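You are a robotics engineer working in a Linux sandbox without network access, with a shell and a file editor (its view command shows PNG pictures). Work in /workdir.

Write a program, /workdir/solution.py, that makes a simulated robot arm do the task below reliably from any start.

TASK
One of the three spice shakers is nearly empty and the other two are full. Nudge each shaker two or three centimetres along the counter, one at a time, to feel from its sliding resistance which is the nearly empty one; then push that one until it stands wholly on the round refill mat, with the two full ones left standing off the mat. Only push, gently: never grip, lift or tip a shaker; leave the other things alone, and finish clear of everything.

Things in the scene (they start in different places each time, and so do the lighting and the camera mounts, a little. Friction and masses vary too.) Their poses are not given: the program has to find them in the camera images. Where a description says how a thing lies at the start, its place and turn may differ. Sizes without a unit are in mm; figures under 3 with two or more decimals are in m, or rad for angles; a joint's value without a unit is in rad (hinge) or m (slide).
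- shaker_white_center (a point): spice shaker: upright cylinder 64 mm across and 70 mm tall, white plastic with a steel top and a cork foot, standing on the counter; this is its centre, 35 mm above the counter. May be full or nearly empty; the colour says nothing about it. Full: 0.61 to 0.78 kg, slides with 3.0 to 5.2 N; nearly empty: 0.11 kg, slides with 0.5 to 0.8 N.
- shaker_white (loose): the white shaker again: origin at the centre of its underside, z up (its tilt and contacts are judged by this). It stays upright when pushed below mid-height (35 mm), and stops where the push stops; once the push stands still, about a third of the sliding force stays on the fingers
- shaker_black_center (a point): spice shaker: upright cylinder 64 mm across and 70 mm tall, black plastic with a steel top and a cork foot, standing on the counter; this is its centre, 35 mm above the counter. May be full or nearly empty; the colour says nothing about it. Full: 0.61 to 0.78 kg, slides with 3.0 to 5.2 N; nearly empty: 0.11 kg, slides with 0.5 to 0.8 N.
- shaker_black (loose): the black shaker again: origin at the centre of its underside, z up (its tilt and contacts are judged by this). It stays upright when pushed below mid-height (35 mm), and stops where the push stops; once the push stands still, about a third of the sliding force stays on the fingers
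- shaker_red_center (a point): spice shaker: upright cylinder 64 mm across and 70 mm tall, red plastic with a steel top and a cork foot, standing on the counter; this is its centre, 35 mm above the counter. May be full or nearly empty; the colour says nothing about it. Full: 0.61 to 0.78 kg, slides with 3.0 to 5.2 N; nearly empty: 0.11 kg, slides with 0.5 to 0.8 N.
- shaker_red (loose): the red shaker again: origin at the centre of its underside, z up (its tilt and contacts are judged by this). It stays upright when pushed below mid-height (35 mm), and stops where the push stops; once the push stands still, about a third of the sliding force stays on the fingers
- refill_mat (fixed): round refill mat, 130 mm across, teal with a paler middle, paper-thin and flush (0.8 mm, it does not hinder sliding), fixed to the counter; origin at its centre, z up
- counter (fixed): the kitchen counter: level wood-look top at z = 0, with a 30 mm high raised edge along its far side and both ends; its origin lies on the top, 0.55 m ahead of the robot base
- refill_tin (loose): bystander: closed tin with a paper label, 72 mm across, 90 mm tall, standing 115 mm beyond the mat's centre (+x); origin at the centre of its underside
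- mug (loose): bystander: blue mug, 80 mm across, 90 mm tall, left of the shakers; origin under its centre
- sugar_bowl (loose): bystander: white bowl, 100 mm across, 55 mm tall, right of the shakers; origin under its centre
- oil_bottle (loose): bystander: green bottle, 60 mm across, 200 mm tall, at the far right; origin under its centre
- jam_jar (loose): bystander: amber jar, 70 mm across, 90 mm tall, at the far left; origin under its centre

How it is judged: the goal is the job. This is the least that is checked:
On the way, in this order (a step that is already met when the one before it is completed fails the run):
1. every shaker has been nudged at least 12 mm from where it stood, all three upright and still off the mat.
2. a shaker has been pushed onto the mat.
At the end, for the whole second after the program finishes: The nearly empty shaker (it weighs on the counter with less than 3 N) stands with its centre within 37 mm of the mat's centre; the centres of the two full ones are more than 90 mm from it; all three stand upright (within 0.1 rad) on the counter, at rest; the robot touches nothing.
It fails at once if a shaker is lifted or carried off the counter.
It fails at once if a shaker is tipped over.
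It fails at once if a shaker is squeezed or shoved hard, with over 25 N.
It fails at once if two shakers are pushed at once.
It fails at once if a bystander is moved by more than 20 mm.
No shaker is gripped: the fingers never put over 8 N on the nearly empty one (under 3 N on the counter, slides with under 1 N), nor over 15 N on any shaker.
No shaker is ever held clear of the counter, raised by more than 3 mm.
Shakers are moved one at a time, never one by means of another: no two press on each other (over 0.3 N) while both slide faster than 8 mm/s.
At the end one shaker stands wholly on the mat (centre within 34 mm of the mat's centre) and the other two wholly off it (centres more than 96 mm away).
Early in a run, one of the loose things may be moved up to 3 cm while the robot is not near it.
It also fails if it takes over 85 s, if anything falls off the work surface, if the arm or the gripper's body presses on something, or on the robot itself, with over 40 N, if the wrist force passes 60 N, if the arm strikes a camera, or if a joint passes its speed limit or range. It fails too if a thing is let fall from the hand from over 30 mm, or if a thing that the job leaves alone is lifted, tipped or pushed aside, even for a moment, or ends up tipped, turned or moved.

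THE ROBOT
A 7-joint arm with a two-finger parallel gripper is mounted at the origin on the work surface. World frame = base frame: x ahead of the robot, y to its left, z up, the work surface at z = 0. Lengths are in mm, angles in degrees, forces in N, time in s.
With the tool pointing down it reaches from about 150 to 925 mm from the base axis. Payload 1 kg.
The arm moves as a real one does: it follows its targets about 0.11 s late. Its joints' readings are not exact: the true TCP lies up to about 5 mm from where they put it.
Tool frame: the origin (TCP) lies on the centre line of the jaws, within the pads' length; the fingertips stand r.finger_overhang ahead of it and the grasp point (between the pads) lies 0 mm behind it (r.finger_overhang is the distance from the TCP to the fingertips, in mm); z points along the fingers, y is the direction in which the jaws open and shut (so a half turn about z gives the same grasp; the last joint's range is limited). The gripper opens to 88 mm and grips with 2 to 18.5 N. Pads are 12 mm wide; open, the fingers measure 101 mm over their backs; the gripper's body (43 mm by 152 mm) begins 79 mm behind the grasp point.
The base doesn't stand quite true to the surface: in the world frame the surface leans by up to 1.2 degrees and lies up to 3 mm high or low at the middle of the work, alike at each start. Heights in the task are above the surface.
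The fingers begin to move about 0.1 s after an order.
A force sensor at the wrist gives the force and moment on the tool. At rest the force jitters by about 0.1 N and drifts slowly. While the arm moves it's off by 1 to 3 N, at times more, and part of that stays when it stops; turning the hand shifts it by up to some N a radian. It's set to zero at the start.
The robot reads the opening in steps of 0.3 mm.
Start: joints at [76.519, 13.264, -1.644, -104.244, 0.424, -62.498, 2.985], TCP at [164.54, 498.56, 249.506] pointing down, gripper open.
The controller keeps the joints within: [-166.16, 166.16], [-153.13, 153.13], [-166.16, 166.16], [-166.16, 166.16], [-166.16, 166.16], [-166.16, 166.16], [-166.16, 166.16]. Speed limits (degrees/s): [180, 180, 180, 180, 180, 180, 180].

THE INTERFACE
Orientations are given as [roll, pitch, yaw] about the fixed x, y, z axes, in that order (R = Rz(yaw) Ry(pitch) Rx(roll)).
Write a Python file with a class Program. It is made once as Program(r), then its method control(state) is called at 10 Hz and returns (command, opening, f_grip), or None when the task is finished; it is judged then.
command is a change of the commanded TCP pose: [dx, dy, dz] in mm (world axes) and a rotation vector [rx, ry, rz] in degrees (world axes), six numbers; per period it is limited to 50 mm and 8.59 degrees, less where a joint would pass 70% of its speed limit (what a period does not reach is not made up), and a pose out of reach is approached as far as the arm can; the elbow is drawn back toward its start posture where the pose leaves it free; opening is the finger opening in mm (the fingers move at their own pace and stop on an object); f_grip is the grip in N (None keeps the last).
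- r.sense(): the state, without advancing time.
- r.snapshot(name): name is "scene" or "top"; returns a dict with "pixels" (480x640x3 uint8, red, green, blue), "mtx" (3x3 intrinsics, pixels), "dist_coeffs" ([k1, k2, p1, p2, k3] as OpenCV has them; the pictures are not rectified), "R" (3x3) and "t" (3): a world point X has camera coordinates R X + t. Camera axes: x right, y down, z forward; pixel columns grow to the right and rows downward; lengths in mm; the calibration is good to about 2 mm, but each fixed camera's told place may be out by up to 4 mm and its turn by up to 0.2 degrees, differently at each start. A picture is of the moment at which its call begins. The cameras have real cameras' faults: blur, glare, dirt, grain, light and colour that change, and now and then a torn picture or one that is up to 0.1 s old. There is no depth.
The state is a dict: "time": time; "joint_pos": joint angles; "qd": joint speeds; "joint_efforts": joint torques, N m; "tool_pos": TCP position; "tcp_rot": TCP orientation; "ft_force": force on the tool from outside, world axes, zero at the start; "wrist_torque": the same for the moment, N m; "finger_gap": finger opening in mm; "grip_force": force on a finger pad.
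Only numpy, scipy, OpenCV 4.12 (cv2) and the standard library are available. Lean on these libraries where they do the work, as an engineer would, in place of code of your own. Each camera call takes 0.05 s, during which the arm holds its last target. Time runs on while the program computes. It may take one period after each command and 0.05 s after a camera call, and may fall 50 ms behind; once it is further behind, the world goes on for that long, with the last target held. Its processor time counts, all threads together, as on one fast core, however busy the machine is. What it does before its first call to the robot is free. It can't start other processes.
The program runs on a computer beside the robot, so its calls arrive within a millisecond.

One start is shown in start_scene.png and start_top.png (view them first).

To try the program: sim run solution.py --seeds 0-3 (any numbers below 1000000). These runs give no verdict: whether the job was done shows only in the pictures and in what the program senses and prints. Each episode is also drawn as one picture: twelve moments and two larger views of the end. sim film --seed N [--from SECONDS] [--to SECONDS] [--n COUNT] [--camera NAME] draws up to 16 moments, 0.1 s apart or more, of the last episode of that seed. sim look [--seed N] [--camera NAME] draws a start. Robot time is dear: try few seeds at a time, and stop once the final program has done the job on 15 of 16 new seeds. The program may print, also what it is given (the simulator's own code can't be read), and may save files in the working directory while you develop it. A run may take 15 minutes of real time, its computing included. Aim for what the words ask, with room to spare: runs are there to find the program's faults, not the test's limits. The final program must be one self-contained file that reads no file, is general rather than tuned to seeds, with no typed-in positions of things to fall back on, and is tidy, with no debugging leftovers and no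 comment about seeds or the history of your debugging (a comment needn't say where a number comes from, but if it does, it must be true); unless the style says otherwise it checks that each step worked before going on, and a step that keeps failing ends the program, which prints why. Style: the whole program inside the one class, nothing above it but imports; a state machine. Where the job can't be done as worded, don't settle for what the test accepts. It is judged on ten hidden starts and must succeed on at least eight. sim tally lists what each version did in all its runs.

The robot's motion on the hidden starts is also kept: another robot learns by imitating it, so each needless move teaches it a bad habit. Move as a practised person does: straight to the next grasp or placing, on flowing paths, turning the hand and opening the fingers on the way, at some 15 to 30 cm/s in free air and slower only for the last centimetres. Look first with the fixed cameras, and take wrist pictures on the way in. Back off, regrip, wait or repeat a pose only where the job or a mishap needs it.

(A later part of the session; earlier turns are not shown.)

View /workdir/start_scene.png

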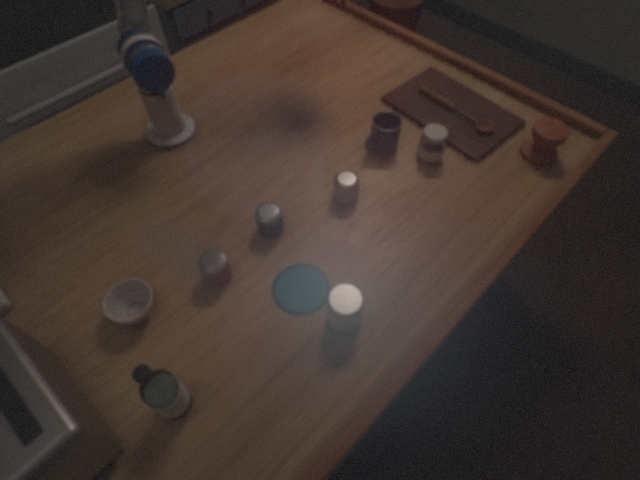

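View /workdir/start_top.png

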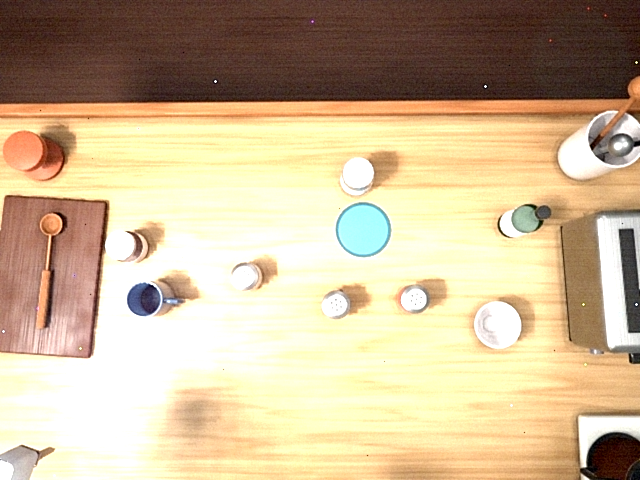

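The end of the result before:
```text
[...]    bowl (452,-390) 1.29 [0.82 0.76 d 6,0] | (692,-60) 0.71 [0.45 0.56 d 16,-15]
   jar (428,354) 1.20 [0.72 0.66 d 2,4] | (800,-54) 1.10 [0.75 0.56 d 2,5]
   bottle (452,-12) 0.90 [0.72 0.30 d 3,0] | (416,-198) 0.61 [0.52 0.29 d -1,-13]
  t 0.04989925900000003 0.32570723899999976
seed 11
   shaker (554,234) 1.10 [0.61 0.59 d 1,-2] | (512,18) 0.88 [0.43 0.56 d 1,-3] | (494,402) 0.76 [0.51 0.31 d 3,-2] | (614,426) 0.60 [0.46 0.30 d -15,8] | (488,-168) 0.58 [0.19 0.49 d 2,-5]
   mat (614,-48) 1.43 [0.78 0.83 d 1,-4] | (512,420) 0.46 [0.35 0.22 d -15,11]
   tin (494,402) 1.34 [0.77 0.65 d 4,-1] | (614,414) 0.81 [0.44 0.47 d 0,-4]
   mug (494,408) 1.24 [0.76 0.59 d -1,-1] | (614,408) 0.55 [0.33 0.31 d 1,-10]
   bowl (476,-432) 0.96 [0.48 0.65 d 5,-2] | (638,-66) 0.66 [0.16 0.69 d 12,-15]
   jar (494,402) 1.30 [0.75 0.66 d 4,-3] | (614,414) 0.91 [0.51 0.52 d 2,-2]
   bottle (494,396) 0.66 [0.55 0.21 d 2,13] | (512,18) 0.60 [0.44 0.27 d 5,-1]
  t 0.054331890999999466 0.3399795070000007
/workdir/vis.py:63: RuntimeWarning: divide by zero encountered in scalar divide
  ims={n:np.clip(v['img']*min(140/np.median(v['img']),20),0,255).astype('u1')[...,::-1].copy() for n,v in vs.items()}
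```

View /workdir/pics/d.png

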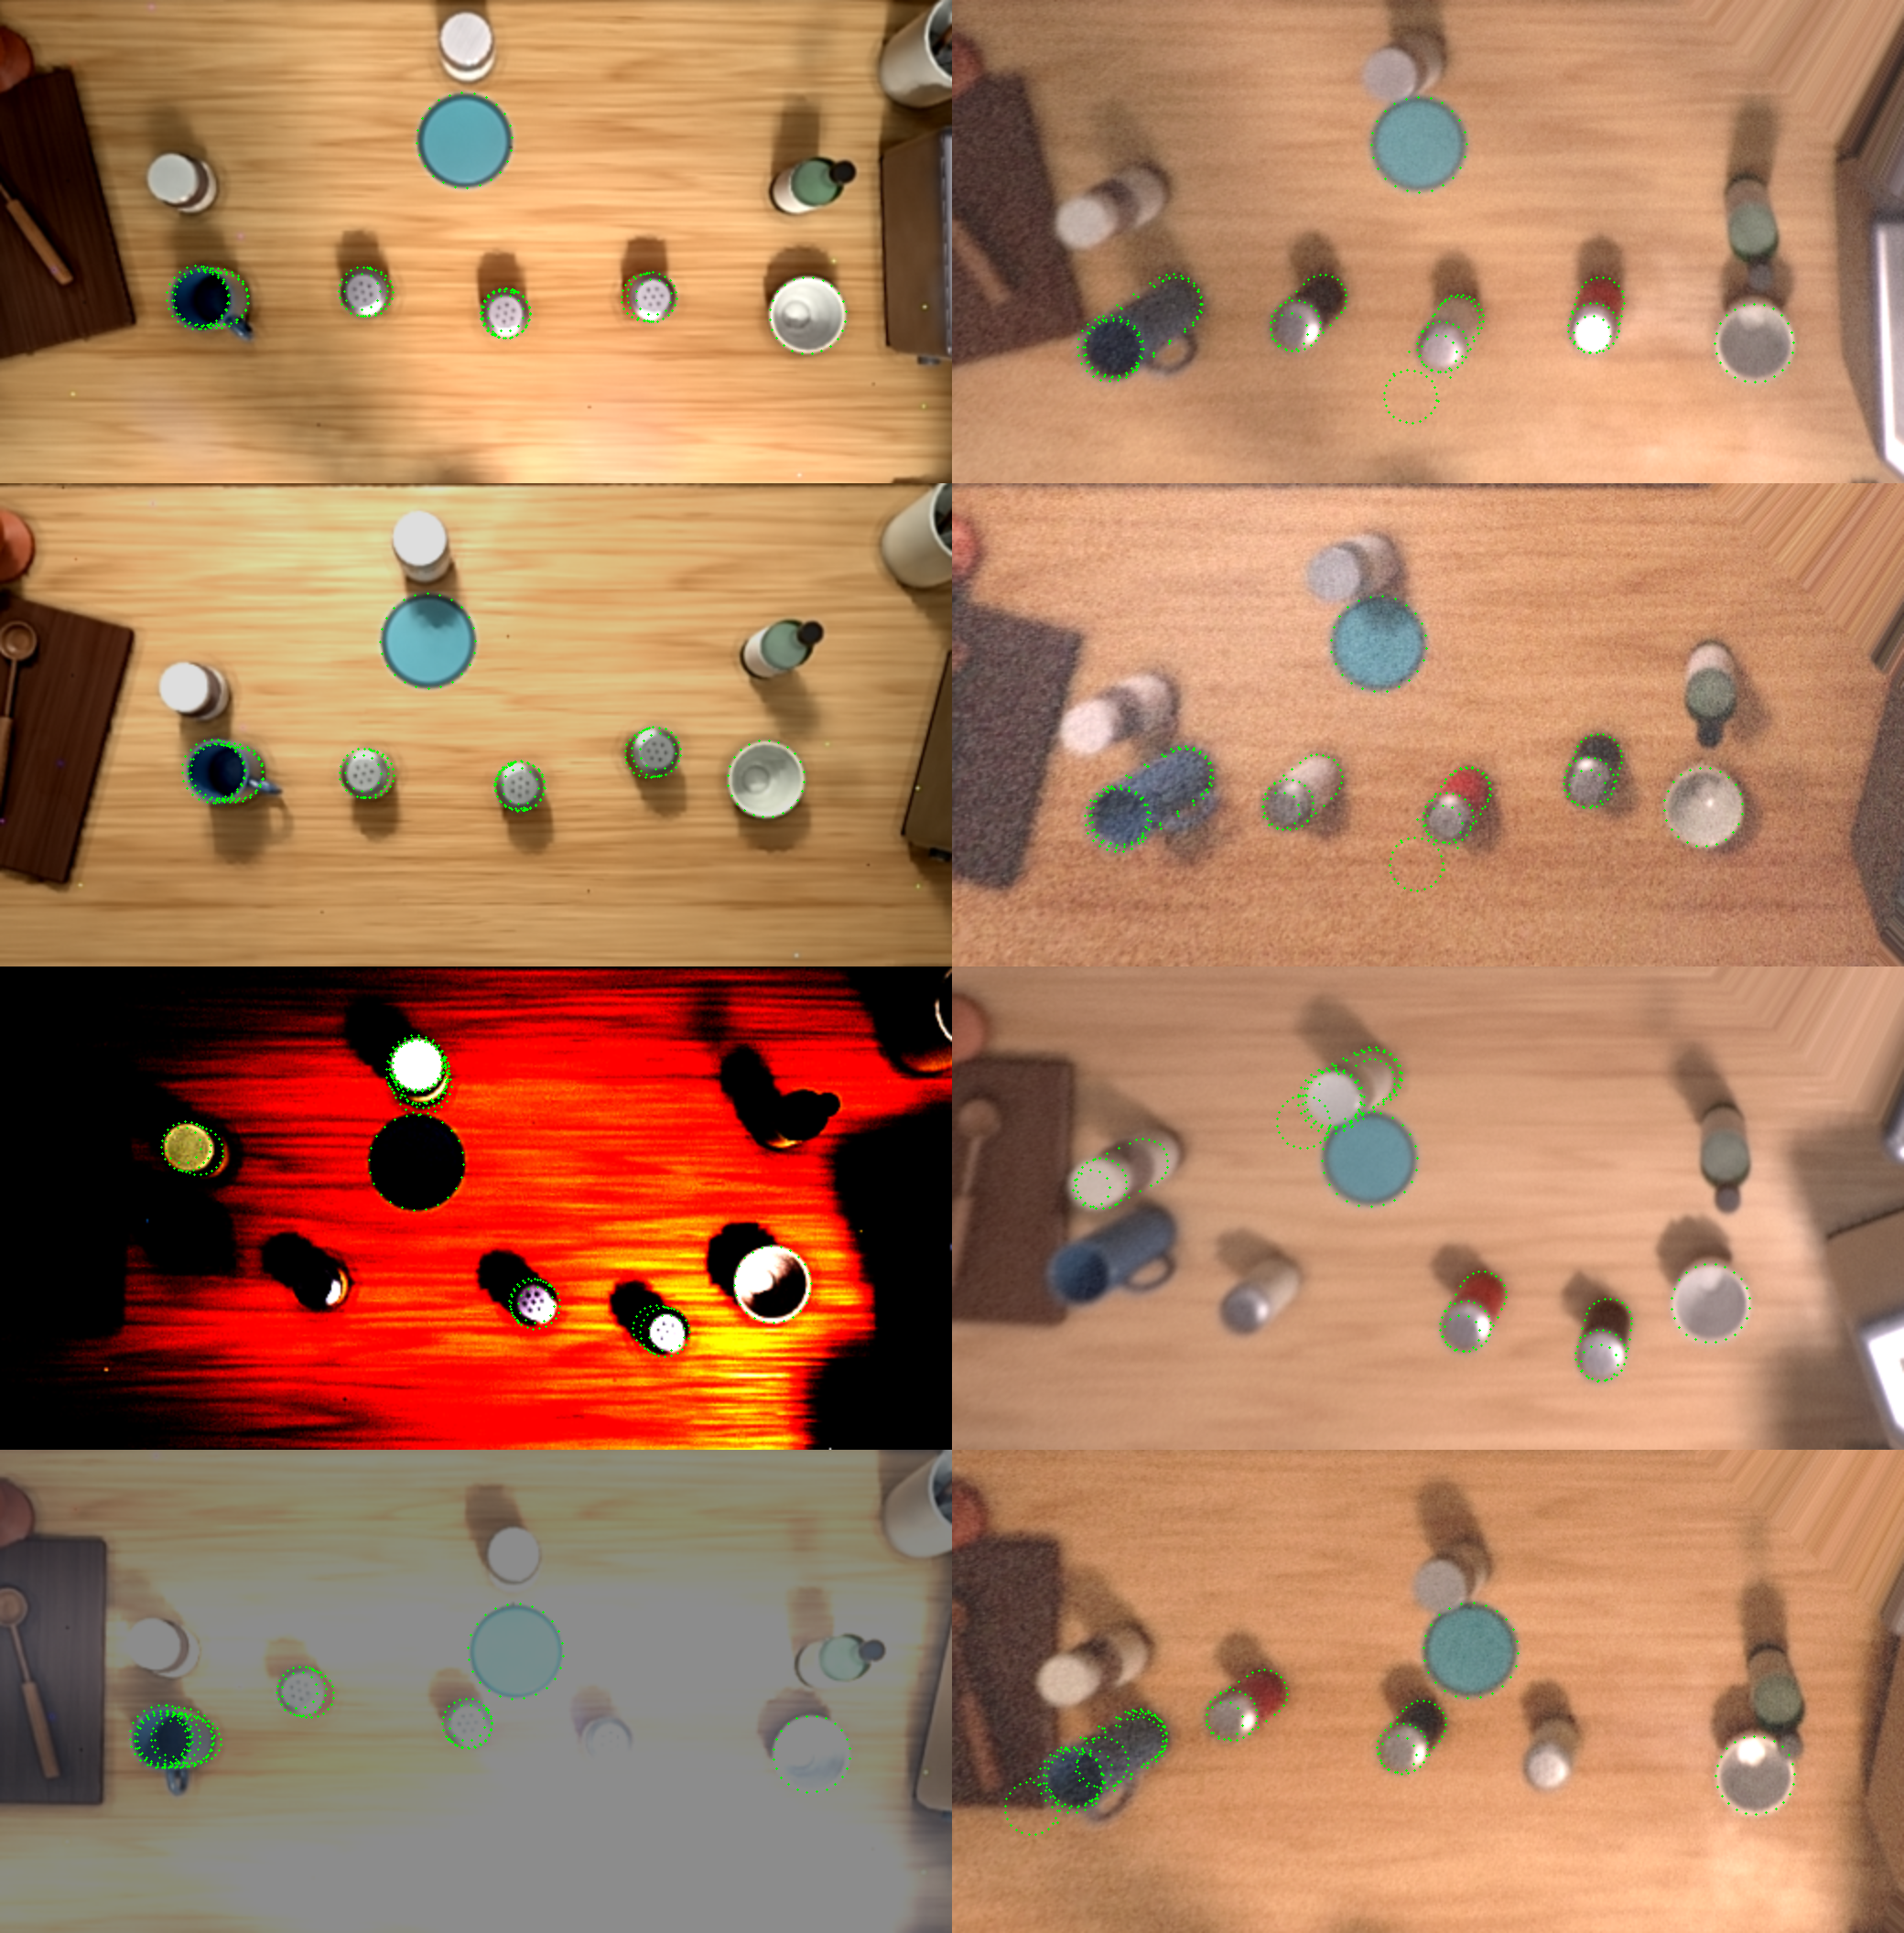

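```bash
cd /workdir; cat > exp1.py <<'E'
import numpy as np, pickle
from scipy.spatial.transform import Rotation as Ro
class Program:
    def __init__(s, r):
        s.r=r; s.g=s.run(); s.log=[]; s.tag=''; s.pics=[]; s.gap=30
    def rot(s,yaw,lean):
        return Ro.from_euler('z',yaw,degrees=True)*Ro.from_euler('y',-lean,degrees=True)*Ro.from_euler('x',180,degrees=True)
    def step(s,p,R):
        c=np.r_[p-s.p,(R*s.R.inv()).as_rotvec(degrees=True)]; s.p=p; s.R=R; return c
    def move(s,p,R=None,T=1.,lin=False):
        p0,R0=s.p,s.R; p=np.array(p,float); R=R if R is not None else R0; rv=(R*R0.inv()).as_rotvec(); n=int(round(T*10))
        for i in range(1,n+1):
            u=i/n; u=u if lin else u*u*(3-2*u)
            yield s.step(p0+(p-p0)*u,Ro.from_rotvec(rv*u)*R0)
    def wait(s,n):
        for i in range(n): yield np.zeros(6)
    def touch(s):
        yield from s.wait(3); f0=s.st['ft_force'][2]; s.tag='touch'
        while s.st['ft_force'][2]-f0<5 and s.p[2]>-3: yield s.step(s.p-[0,0,0.8],s.R)
        print('touch',s.st['tool_pos'].round(1),s.st['ft_force'].round(1)); s.tag=''
        yield from s.move(s.p+[0,0,25],T=.4)
    def run(s):
        s.p=s.st['tool_pos'].copy(); s.R=Ro.from_euler('xyz',s.st['tcp_rot'],degrees=True)
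        yield from s.move([340,250,26],s.rot(0,0),2)
        yield from s.touch()
        s.pics.append([s.r.snapshot(n) for n in ('top','scene')])
        for (x,y),v in (((484,149),30),((456,-37),50),((480,-230),20)):
            yield from s.move([x-70,y,28],s.rot(0,15),1.3)
            s.tag='w0'; yield from s.wait(5)
            s.tag='push'; yield from s.move([x-10,y,28],T=60/v,lin=True)
            s.tag='hold'; yield from s.wait(6)
            s.pics.append([s.r.snapshot(n) for n in ('top','scene')])
            s.tag='back'; yield from s.move([x-15,y,28],T=.2,lin=True)
            s.tag='w1'; yield from s.wait(5)
            s.tag=''; yield from s.move([x-80,y,28],T=.6)
        yield from s.move([340,-250,26],s.rot(0,0),1)
        yield from s.touch()
        yield from s.move([400,-130,130],T=.8)
        yield from s.move([640,-130,130],T=1.2)
        yield from s.move([640,-130,26],T=.8)
        yield from s.touch()
        yield from s.move([640,-130,150],s.rot(90,0),T=1.8)
        yield from s.wait(3)
        s.pics.append([s.r.snapshot(n) for n in ('top','scene')])
    def control(s, st):
        s.st=st; s.log.append((s.tag,st,getattr(s,'p',None)))
        try: return next(s.g),s.gap,None
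        except StopIteration:
            pickle.dump((s.log,s.pics),open('/workdir/data/exp1.pkl','wb'))
E
sim run exp1.py --seeds 4; python3 - <<'E'
import pickle,numpy as np,cv2
np.set_printoptions(precision=2,suppress=True,linewidth=200)
log,pics=pickle.load(open('/workdir/data/exp1.pkl','rb'))
for t,s,p in log:
    if t and t!='touch': print(t.ljust(5),'%.2f'%s['time'],p[0].round(1),s['tool_pos'],s['ft_force'],s['wrist_torque']*10,s['finger_gap'],round(s['grip_force'],1))
cv2.imwrite('/workdir/pics/e.png',np.vstack([np.hstack([p[0]['pixels'],np.clip(p[1]['pixels']*2.,0,255).astype('u1')])[...,::-1] for p in (pics[0],pics[1],pics[3],pics[4])]))
E
ls pics
```

View /workdir/pics/e.png

```text
seed 4: ran (36.6 s)
  peaks (forces smoothed over 0.04 s; joint_speed as a share of its limit): {'wrist_N': 15.45, 'joint_speed': 0.38}
  printed:
    touch [340.1 250.    7.5] [-2.7  3.  12.9]
    touch [ 340.1 -250.     6.1] [-0.3  5.3  6.6]
    touch [ 640.1 -129.9    8.4] [-1.3  5.3  5.3]
seed 4 drawn, picture: /workdir/pics/film_13_4.png
1 run
w0    6.70 414.0 [413.82 149.26  28.3 ] [ 0.35  3.75 -0.99] [ 1.21  0.8  -0.13] 29.904 0.0
w0    6.80 414.0 [414.13 149.07  28.18] [ 0.33  4.31 -0.64] [ 1.4   0.82 -0.03] 29.904 0.0
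w0    6.90 414.0 [414.14 148.86  28.11] [ 0.71  4.23 -0.85] [1.47 0.63 0.06] 29.904 0.0
w0    7.00 414.0 [414.12 148.61  28.04] [ 0.36  3.83 -0.96] [ 1.28  0.74 -0.04] 29.904 0.0
w0    7.10 414.0 [414.09 148.36  27.99] [ 0.21  3.77 -0.51] [ 1.27  0.68 -0.03] 29.904 0.0
push  7.20 417.0 [414.14 148.21  27.81] [ 0.26  4.03 -0.7 ] [1.44 0.87 0.08] 29.904 0.0
push  7.30 420.0 [416.59 147.56  27.94] [ 0.93  4.09 -0.44] [ 1.36  0.71 -0.06] 29.904 0.0
push  7.40 423.0 [420.02 148.1   28.07] [ 0.12  4.37 -0.7 ] [ 1.56  0.83 -0.04] 29.904 0.0
push  7.50 426.0 [423.14 148.58  28.05] [-0.47  4.29 -0.89] [1.48 1.02 0.  ] 29.904 0.0
push  7.60 429.0 [426.18 148.73  28.03] [ 0.07  4.49 -0.78] [ 1.51  0.9  -0.1 ] 29.904 0.0
push  7.70 432.0 [429.23 148.81  28.04] [ 0.24  4.34 -0.94] [ 1.34  0.9  -0.07] 29.904 0.0
push  7.80 435.0 [432.24 148.85  28.03] [ 0.59  4.41 -1.12] [ 1.42  0.62 -0.1 ] 29.904 0.0
push  7.90 438.0 [435.27 148.86  28.03] [ 0.59  4.91 -0.96] [1.58 0.93 0.04] 29.904 0.0
push  8.00 441.0 [438.26 148.87  28.03] [-0.1   5.05 -0.89] [ 1.65  0.86 -0.07] 29.904 0.0
push  8.10 444.0 [441.26 148.9   28.04] [-0.2   4.01 -1.08] [1.35 0.85 0.01] 29.904 0.0
push  8.20 447.0 [444.25 148.95  28.03] [ 0.31  4.25 -1.07] [1.49 0.83 0.01] 29.904 0.0
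push  8.30 450.0 [447.24 148.93  28.02] [ 0.01  4.88 -0.42] [ 1.44  0.84 -0.06] 29.904 0.0
push  8.40 453.0 [450.23 148.95  28.02] [-0.31  4.62 -0.97] [ 1.45  0.77 -0.11] 29.904 0.0
push  8.50 456.0 [453.24 148.96  28.02] [-0.72  4.43 -0.94] [1.63 0.94 0.01] 29.904 0.0
push  8.60 459.0 [454.89 148.66  27.57] [-3.04  3.81  1.03] [ 1.27  4.71 -0.05] 29.904 1.4
push  8.70 462.0 [458.05 148.62  27.64] [-2.21  4.13  0.26] [ 1.09  4.19 -0.14] 29.904 1.1
push  8.80 465.0 [461.5  148.75  27.7 ] [-1.84  4.21  0.11] [ 1.2   4.31 -0.17] 29.904 1.1
push  8.90 468.0 [464.74 148.83  27.74] [-1.85  4.48 -0.02] [ 1.26  4.32 -0.14] 29.904 1.1
push  9.00 471.0 [467.89 148.89  27.79] [-1.81  4.08 -0.91] [ 1.28  4.41 -0.15] 29.904 1.0
push  9.10 474.0 [471.   148.91  27.84] [-1.77  4.16 -0.14] [ 1.32  4.42 -0.04] 29.904 1.0
hold  9.20 474.0 [473.66 148.98  27.93] [-1.8   4.62 -0.65] [ 1.46  3.92 -0.18] 29.904 0.8
hold  9.30 474.0 [474.11 148.95  27.93] [-1.8   4.4  -0.86] [1.48 3.93 0.07] 29.904 0.9
hold  9.40 474.0 [474.1  148.95  27.92] [-1.62  4.24 -0.92] [ 1.45  3.72 -0.06] 29.904 0.8
hold  9.50 474.0 [474.08 148.97  27.91] [-1.52  4.2  -0.76] [ 1.33  3.45 -0.1 ] 29.904 0.8
hold  9.60 474.0 [474.08 148.95  27.92] [-1.56  4.27 -0.89] [ 1.28  3.41 -0.16] 29.904 0.7
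hold  9.70 474.0 [474.08 148.99  27.93] [-1.57  4.21 -0.66] [ 1.16  3.52 -0.19] 29.904 0.8
back  9.90 471.5 [474.04 149.14  27.94] [-1.54  3.02 -0.79] [-0.49  2.57 -0.59] 29.904 0.6
back  10.00 469.0 [473.32 149.58  28.  ] [-0.22  3.91 -0.55] [ 1.39  0.83 -0.06] 29.904 0.0
w1    10.10 469.0 [470.92 149.78  27.98] [-0.2   4.64 -0.92] [1.57 0.91 0.01] 29.904 0.0
w1    10.20 469.0 [469.91 149.53  28.01] [-0.17  4.69 -0.59] [1.49 0.97 0.01] 29.904 0.0
w1    10.30 469.0 [469.62 149.37  28.06] [-0.29  4.38 -0.69] [ 1.48  0.87 -0.02] 29.904 0.0
w1    10.40 469.0 [469.43 149.24  28.06] [-0.23  4.68 -0.5 ] [1.45 1.04 0.03] 29.904 0.0
w1    10.50 469.0 [469.3  149.13  28.06] [-0.52  4.   -0.66] [ 1.38  0.99 -0.01] 29.904 0.0
w0    12.50 386.0 [386.15 -37.63  28.23] [-0.09  4.05 -0.75] [ 1.3   0.85 -0.19] 29.904 0.0
w0    12.60 386.0 [385.72 -37.74  28.06] [ 0.04  4.44 -1.  ] [ 1.45  0.81 -0.03] 29.904 0.0
w0    12.70 386.0 [385.33 -37.3   27.94] [-0.22  4.36 -0.37] [ 1.53  0.75 -0.18] 29.904 0.0
w0    12.80 386.0 [385.25 -36.46  27.89] [-0.01  3.99 -0.82] [ 1.39  0.85 -0.06] 29.904 0.0
w0    12.90 386.0 [385.76 -36.4   28.15] [-0.04  4.2  -0.65] [ 1.36  0.91 -0.22] 29.904 0.0
push  13.00 391.0 [386.83 -36.69  28.39] [-0.15  4.32 -0.42] [ 1.41  1.07 -0.08] 29.904 0.0
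push  13.10 396.0 [391.44 -36.82  28.49] [-0.17  4.53 -0.85] [ 1.47  0.99 -0.06] 29.904 0.0
push  13.20 401.0 [396.69 -36.88  28.36] [ 0.3   4.75 -0.59] [ 1.59  0.86 -0.1 ] 29.904 0.0
push  13.30 406.0 [401.58 -36.94  28.17] [-0.05  4.63 -0.24] [ 1.27  0.89 -0.12] 29.904 0.0
push  13.40 411.0 [406.48 -36.99  28.08] [-0.47  4.39 -0.75] [1.41 0.86 0.12] 29.904 0.0
push  13.50 416.0 [411.43 -37.01  28.04] [-0.62  4.18 -1.04] [ 1.29  0.85 -0.08] 29.904 0.0
push  13.60 421.0 [416.4  -37.02  28.02] [-0.29  4.41 -0.65] [ 1.4   0.8  -0.09] 29.904 0.0
push  13.70 426.0 [421.37 -37.03  28.01] [-0.4   4.75 -0.94] [ 1.5   0.83 -0.09] 29.904 0.0
push  13.80 431.0 [426.17 -37.02  27.95] [-0.26  4.14 -0.68] [1.46 1.19 0.06] 29.904 0.2
push  13.90 436.0 [431.13 -37.01  27.94] [-0.39  4.67 -0.63] [ 1.66  1.32 -0.06] 29.904 0.2
push  14.00 441.0 [436.19 -37.08  27.96] [-0.29  4.62 -0.18] [ 1.42  1.19 -0.19] 29.904 0.1
push  14.10 446.0 [441.27 -37.08  27.98] [-0.29  4.62 -0.71] [ 1.37  1.37 -0.08] 29.904 0.2
hold  14.20 446.0 [445.59 -37.04  28.06] [-0.25  3.82 -0.57] [ 1.56  0.99 -0.15] 29.904 0.1
hold  14.30 446.0 [446.14 -37.04  27.99] [-0.2   4.47 -1.07] [ 1.62  1.07 -0.09] 29.904 0.1
hold  14.40 446.0 [446.02 -37.05  28.02] [ 0.03  4.45 -1.1 ] [ 1.52  1.   -0.01] 29.904 0.0
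hold  14.50 446.0 [446.06 -37.04  28.12] [-0.27  4.46 -0.77] [ 1.61  0.87 -0.07] 29.904 0.0
hold  14.60 446.0 [446.05 -37.05  28.09] [-0.11  4.47 -0.93] [ 1.44  0.89 -0.12] 29.904 0.0
hold  14.70 446.0 [446.06 -37.05  28.04] [-0.07  4.48 -0.9 ] [ 1.46  0.85 -0.05] 29.904 0.0
back  14.90 443.5 [446.01 -37.04  28.03] [ 0.06  4.49 -0.86] [ 1.53  0.97 -0.1 ] 29.904 0.0
back  15.00 441.0 [444.42 -37.04  27.62] [-0.02  4.05 -0.93] [ 1.37  0.99 -0.  ] 29.904 0.0
w1    15.10 441.0 [441.69 -37.06  27.46] [-0.16  3.96 -0.87] [ 1.2   0.96 -0.11] 29.904 0.0
w1    15.20 441.0 [441.18 -37.07  27.68] [ 0.16  3.67 -0.67] [1.36 0.83 0.01] 29.904 0.0
w1    15.30 441.0 [441.1  -37.04  27.81] [ 0.24  4.33 -1.2 ] [1.43 0.88 0.07] 29.904 0.0
w1    15.40 441.0 [440.97 -37.03  27.86] [ 0.09  3.73 -0.86] [ 1.37  0.83 -0.04] 29.904 0.0
w1    15.50 441.0 [440.83 -37.03  27.86] [-0.01  4.16 -0.8 ] [1.47 0.88 0.02] 29.904 0.0
w0    17.50 410.0 [ 410.25 -228.77   28.3 ] [ 0.46  4.34 -0.69] [ 1.34  0.81 -0.01] 29.904 0.0
w0    17.60 410.0 [ 410.27 -229.26   28.17] [ 0.37  4.15 -0.69] [1.42 0.75 0.08] 29.904 0.0
w0    17.70 410.0 [ 409.98 -229.66   28.12] [ 0.27  4.68 -0.81] [1.49 0.83 0.05] 29.904 0.0
w0    17.80 410.0 [ 410.   -229.84   28.11] [ 0.17  4.5  -0.77] [1.52 0.79 0.03] 29.904 0.0
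w0    17.90 410.0 [ 410.06 -229.89   28.09] [ 0.22  4.67 -1.  ] [ 1.6   0.8  -0.09] 29.904 0.0
push  18.00 412.0 [ 410.39 -229.88   28.03] [ 0.03  4.64 -0.86] [ 1.47  0.84 -0.04] 29.904 0.0
push  18.10 414.0 [ 412.17 -230.     28.05] [ 0.07  3.93 -0.61] [ 1.33  0.75 -0.01] 29.904 0.0
push  18.20 416.0 [ 414.27 -230.02   28.05] [ 0.24  3.76 -0.83] [ 1.22  0.76 -0.12] 29.904 0.0
push  18.30 418.0 [ 416.27 -230.     28.03] [-0.46  3.47 -1.55] [ 1.3   0.82 -0.03] 29.904 0.0
push  18.40 420.0 [ 418.25 -229.97   28.01] [-0.2   3.86 -0.65] [ 1.23  0.83 -0.01] 29.904 0.0
push  18.50 422.0 [ 420.23 -230.     28.02] [-0.41  4.16 -0.77] [ 1.47  0.83 -0.08] 29.904 0.0
push  18.60 424.0 [ 422.21 -230.01   28.02] [-0.36  4.16 -0.93] [1.43 0.87 0.04] 29.904 0.0
push  18.70 426.0 [ 424.2  -230.02   28.01] [-0.82  4.2  -0.77] [ 1.5   0.96 -0.08] 29.904 0.0
push  18.80 428.0 [ 426.21 -230.04   28.02] [-0.22  4.16 -0.79] [ 1.6   0.84 -0.1 ] 29.904 0.0
push  18.90 430.0 [ 428.2  -230.03   28.02] [-0.58  3.65 -0.4 ] [ 1.33  0.9  -0.03] 29.904 0.0
push  19.00 432.0 [ 430.17 -230.04   28.02] [-0.18  4.22 -0.34] [ 1.38  1.   -0.11] 29.904 0.0
push  19.10 434.0 [ 432.17 -230.04   28.02] [ 0.15  3.96 -0.64] [ 1.38  0.83 -0.05] 29.904 0.0
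push  19.20 436.0 [ 434.18 -230.03   28.02] [-0.07  3.95 -0.77] [ 1.41  0.93 -0.09] 29.904 0.0
push  19.30 438.0 [ 436.19 -230.05   28.03] [ 0.28  3.98 -0.99] [ 1.38  0.82 -0.02] 29.904 0.0
push  19.40 440.0 [ 438.19 -230.05   28.03] [-0.37  4.2  -0.47] [ 1.43  0.89 -0.06] 29.904 0.0
push  19.50 442.0 [ 440.18 -230.04   28.02] [-0.13  4.23 -0.5 ] [ 1.32  0.91 -0.07] 29.904 0.0
push  19.60 444.0 [ 442.19 -230.03   28.02] [-0.33  4.29 -0.62] [1.65 0.89 0.05] 29.904 0.0
push  19.70 446.0 [ 444.18 -230.04   28.02] [-0.26  3.64 -0.89] [ 1.42  0.82 -0.08] 29.904 0.0
push  19.80 448.0 [ 445.54 -229.97   27.82] [-2.23  4.54  0.13] [1.58 3.59 0.21] 29.904 0.7
push  19.90 450.0 [ 446.64 -229.87   27.56] [-2.59  5.05  1.28] [2.47 4.21 0.55] 29.904 1.1
push  20.00 452.0 [ 449.25 -229.8    27.71] [-1.83  4.66 -0.05] [2.31 3.72 0.55] 29.904 0.9
push  20.10 454.0 [ 451.68 -229.79   27.76] [-1.88  4.77 -0.62] [2.15 3.91 0.42] 29.904 0.8
push  20.20 456.0 [ 453.74 -229.92   27.78] [-1.84  4.42 -0.09] [1.91 4.18 0.19] 29.904 0.8
push  20.30 458.0 [ 455.87 -230.05   27.84] [-1.89  3.97 -0.61] [1.6  3.91 0.14] 29.904 0.7
push  20.40 460.0 [ 457.95 -230.11   27.87] [-1.42  4.44 -0.98] [ 1.55  4.06 -0.04] 29.904 0.7
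push  20.50 462.0 [ 460.02 -230.12   27.91] [-1.81  4.08 -0.58] [ 1.5   4.18 -0.17] 29.904 0.7
push  20.60 464.0 [ 462.09 -230.11   27.95] [-1.7   4.06 -1.08] [1.32 4.04 0.03] 29.904 0.7
push  20.70 466.0 [ 464.11 -230.09   27.97] [-1.85  4.31 -1.39] [ 1.36  4.12 -0.05] 29.904 0.7
push  20.80 468.0 [ 466.15 -230.04   27.98] [-1.94  3.75 -0.86] [ 1.45  4.16 -0.11] 29.904 0.7
push  20.90 470.0 [ 468.18 -230.03   28.  ] [-2.05  3.97 -0.95] [ 1.39  4.34 -0.02] 29.904 0.7
hold  21.00 470.0 [ 469.91 -230.05   28.02] [-1.95  4.35 -1.31] [ 1.59  3.85 -0.05] 29.904 0.6
hold  21.10 470.0 [ 470.21 -230.02   28.04] [-2.06  4.48 -0.99] [ 1.42  3.86 -0.2 ] 29.904 0.6
hold  21.20 470.0 [ 470.2  -230.02   28.07] [-2.07  4.31 -1.46] [ 1.42  3.9  -0.03] 29.904 0.6
hold  21.30 470.0 [ 470.19 -230.04   28.08] [-2.13  4.26 -1.32] [ 1.43  3.7  -0.06] 29.904 0.5
hold  21.40 470.0 [ 470.18 -230.03   28.07] [-2.07  4.28 -1.38] [ 1.3   3.51 -0.16] 29.904 0.5
hold  21.50 470.0 [ 470.17 -230.05   28.08] [-1.89  4.4  -1.16] [ 1.47  3.57 -0.03] 29.904 0.5
back  21.70 467.5 [ 470.16 -230.     28.06] [-2.15  4.11 -1.1 ] [ 1.11  3.6  -0.15] 29.904 0.6
back  21.80 465.0 [ 469.33 -230.28   27.98] [-0.45  4.51 -0.21] [ 1.42  0.95 -0.07] 29.904 0.0
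w1    21.90 465.0 [ 466.73 -230.37   27.96] [-0.28  4.35 -0.56] [ 1.38  0.94 -0.17] 29.904 0.0
w1    22.00 465.0 [ 465.85 -230.16   28.  ] [ 0.08  4.3  -0.49] [ 1.42  1.07 -0.03] 29.904 0.0
w1    22.10 465.0 [ 465.74 -229.99   28.05] [ 0.03  4.32 -0.44] [1.48 0.91 0.05] 29.904 0.0
w1    22.20 465.0 [ 465.67 -229.86   28.06] [ 0.    4.22 -0.65] [ 1.37  0.84 -0.18] 29.904 0.0
w1    22.30 465.0 [ 465.66 -229.75   28.05] [ 0.06  4.58 -0.69] [ 1.51  0.8  -0.2 ] 29.904 0.0
d.png
e.png
film_13_4.png
look_1.png
look_2.png
m_scene.png
m_top.png
r.png
z.png
```

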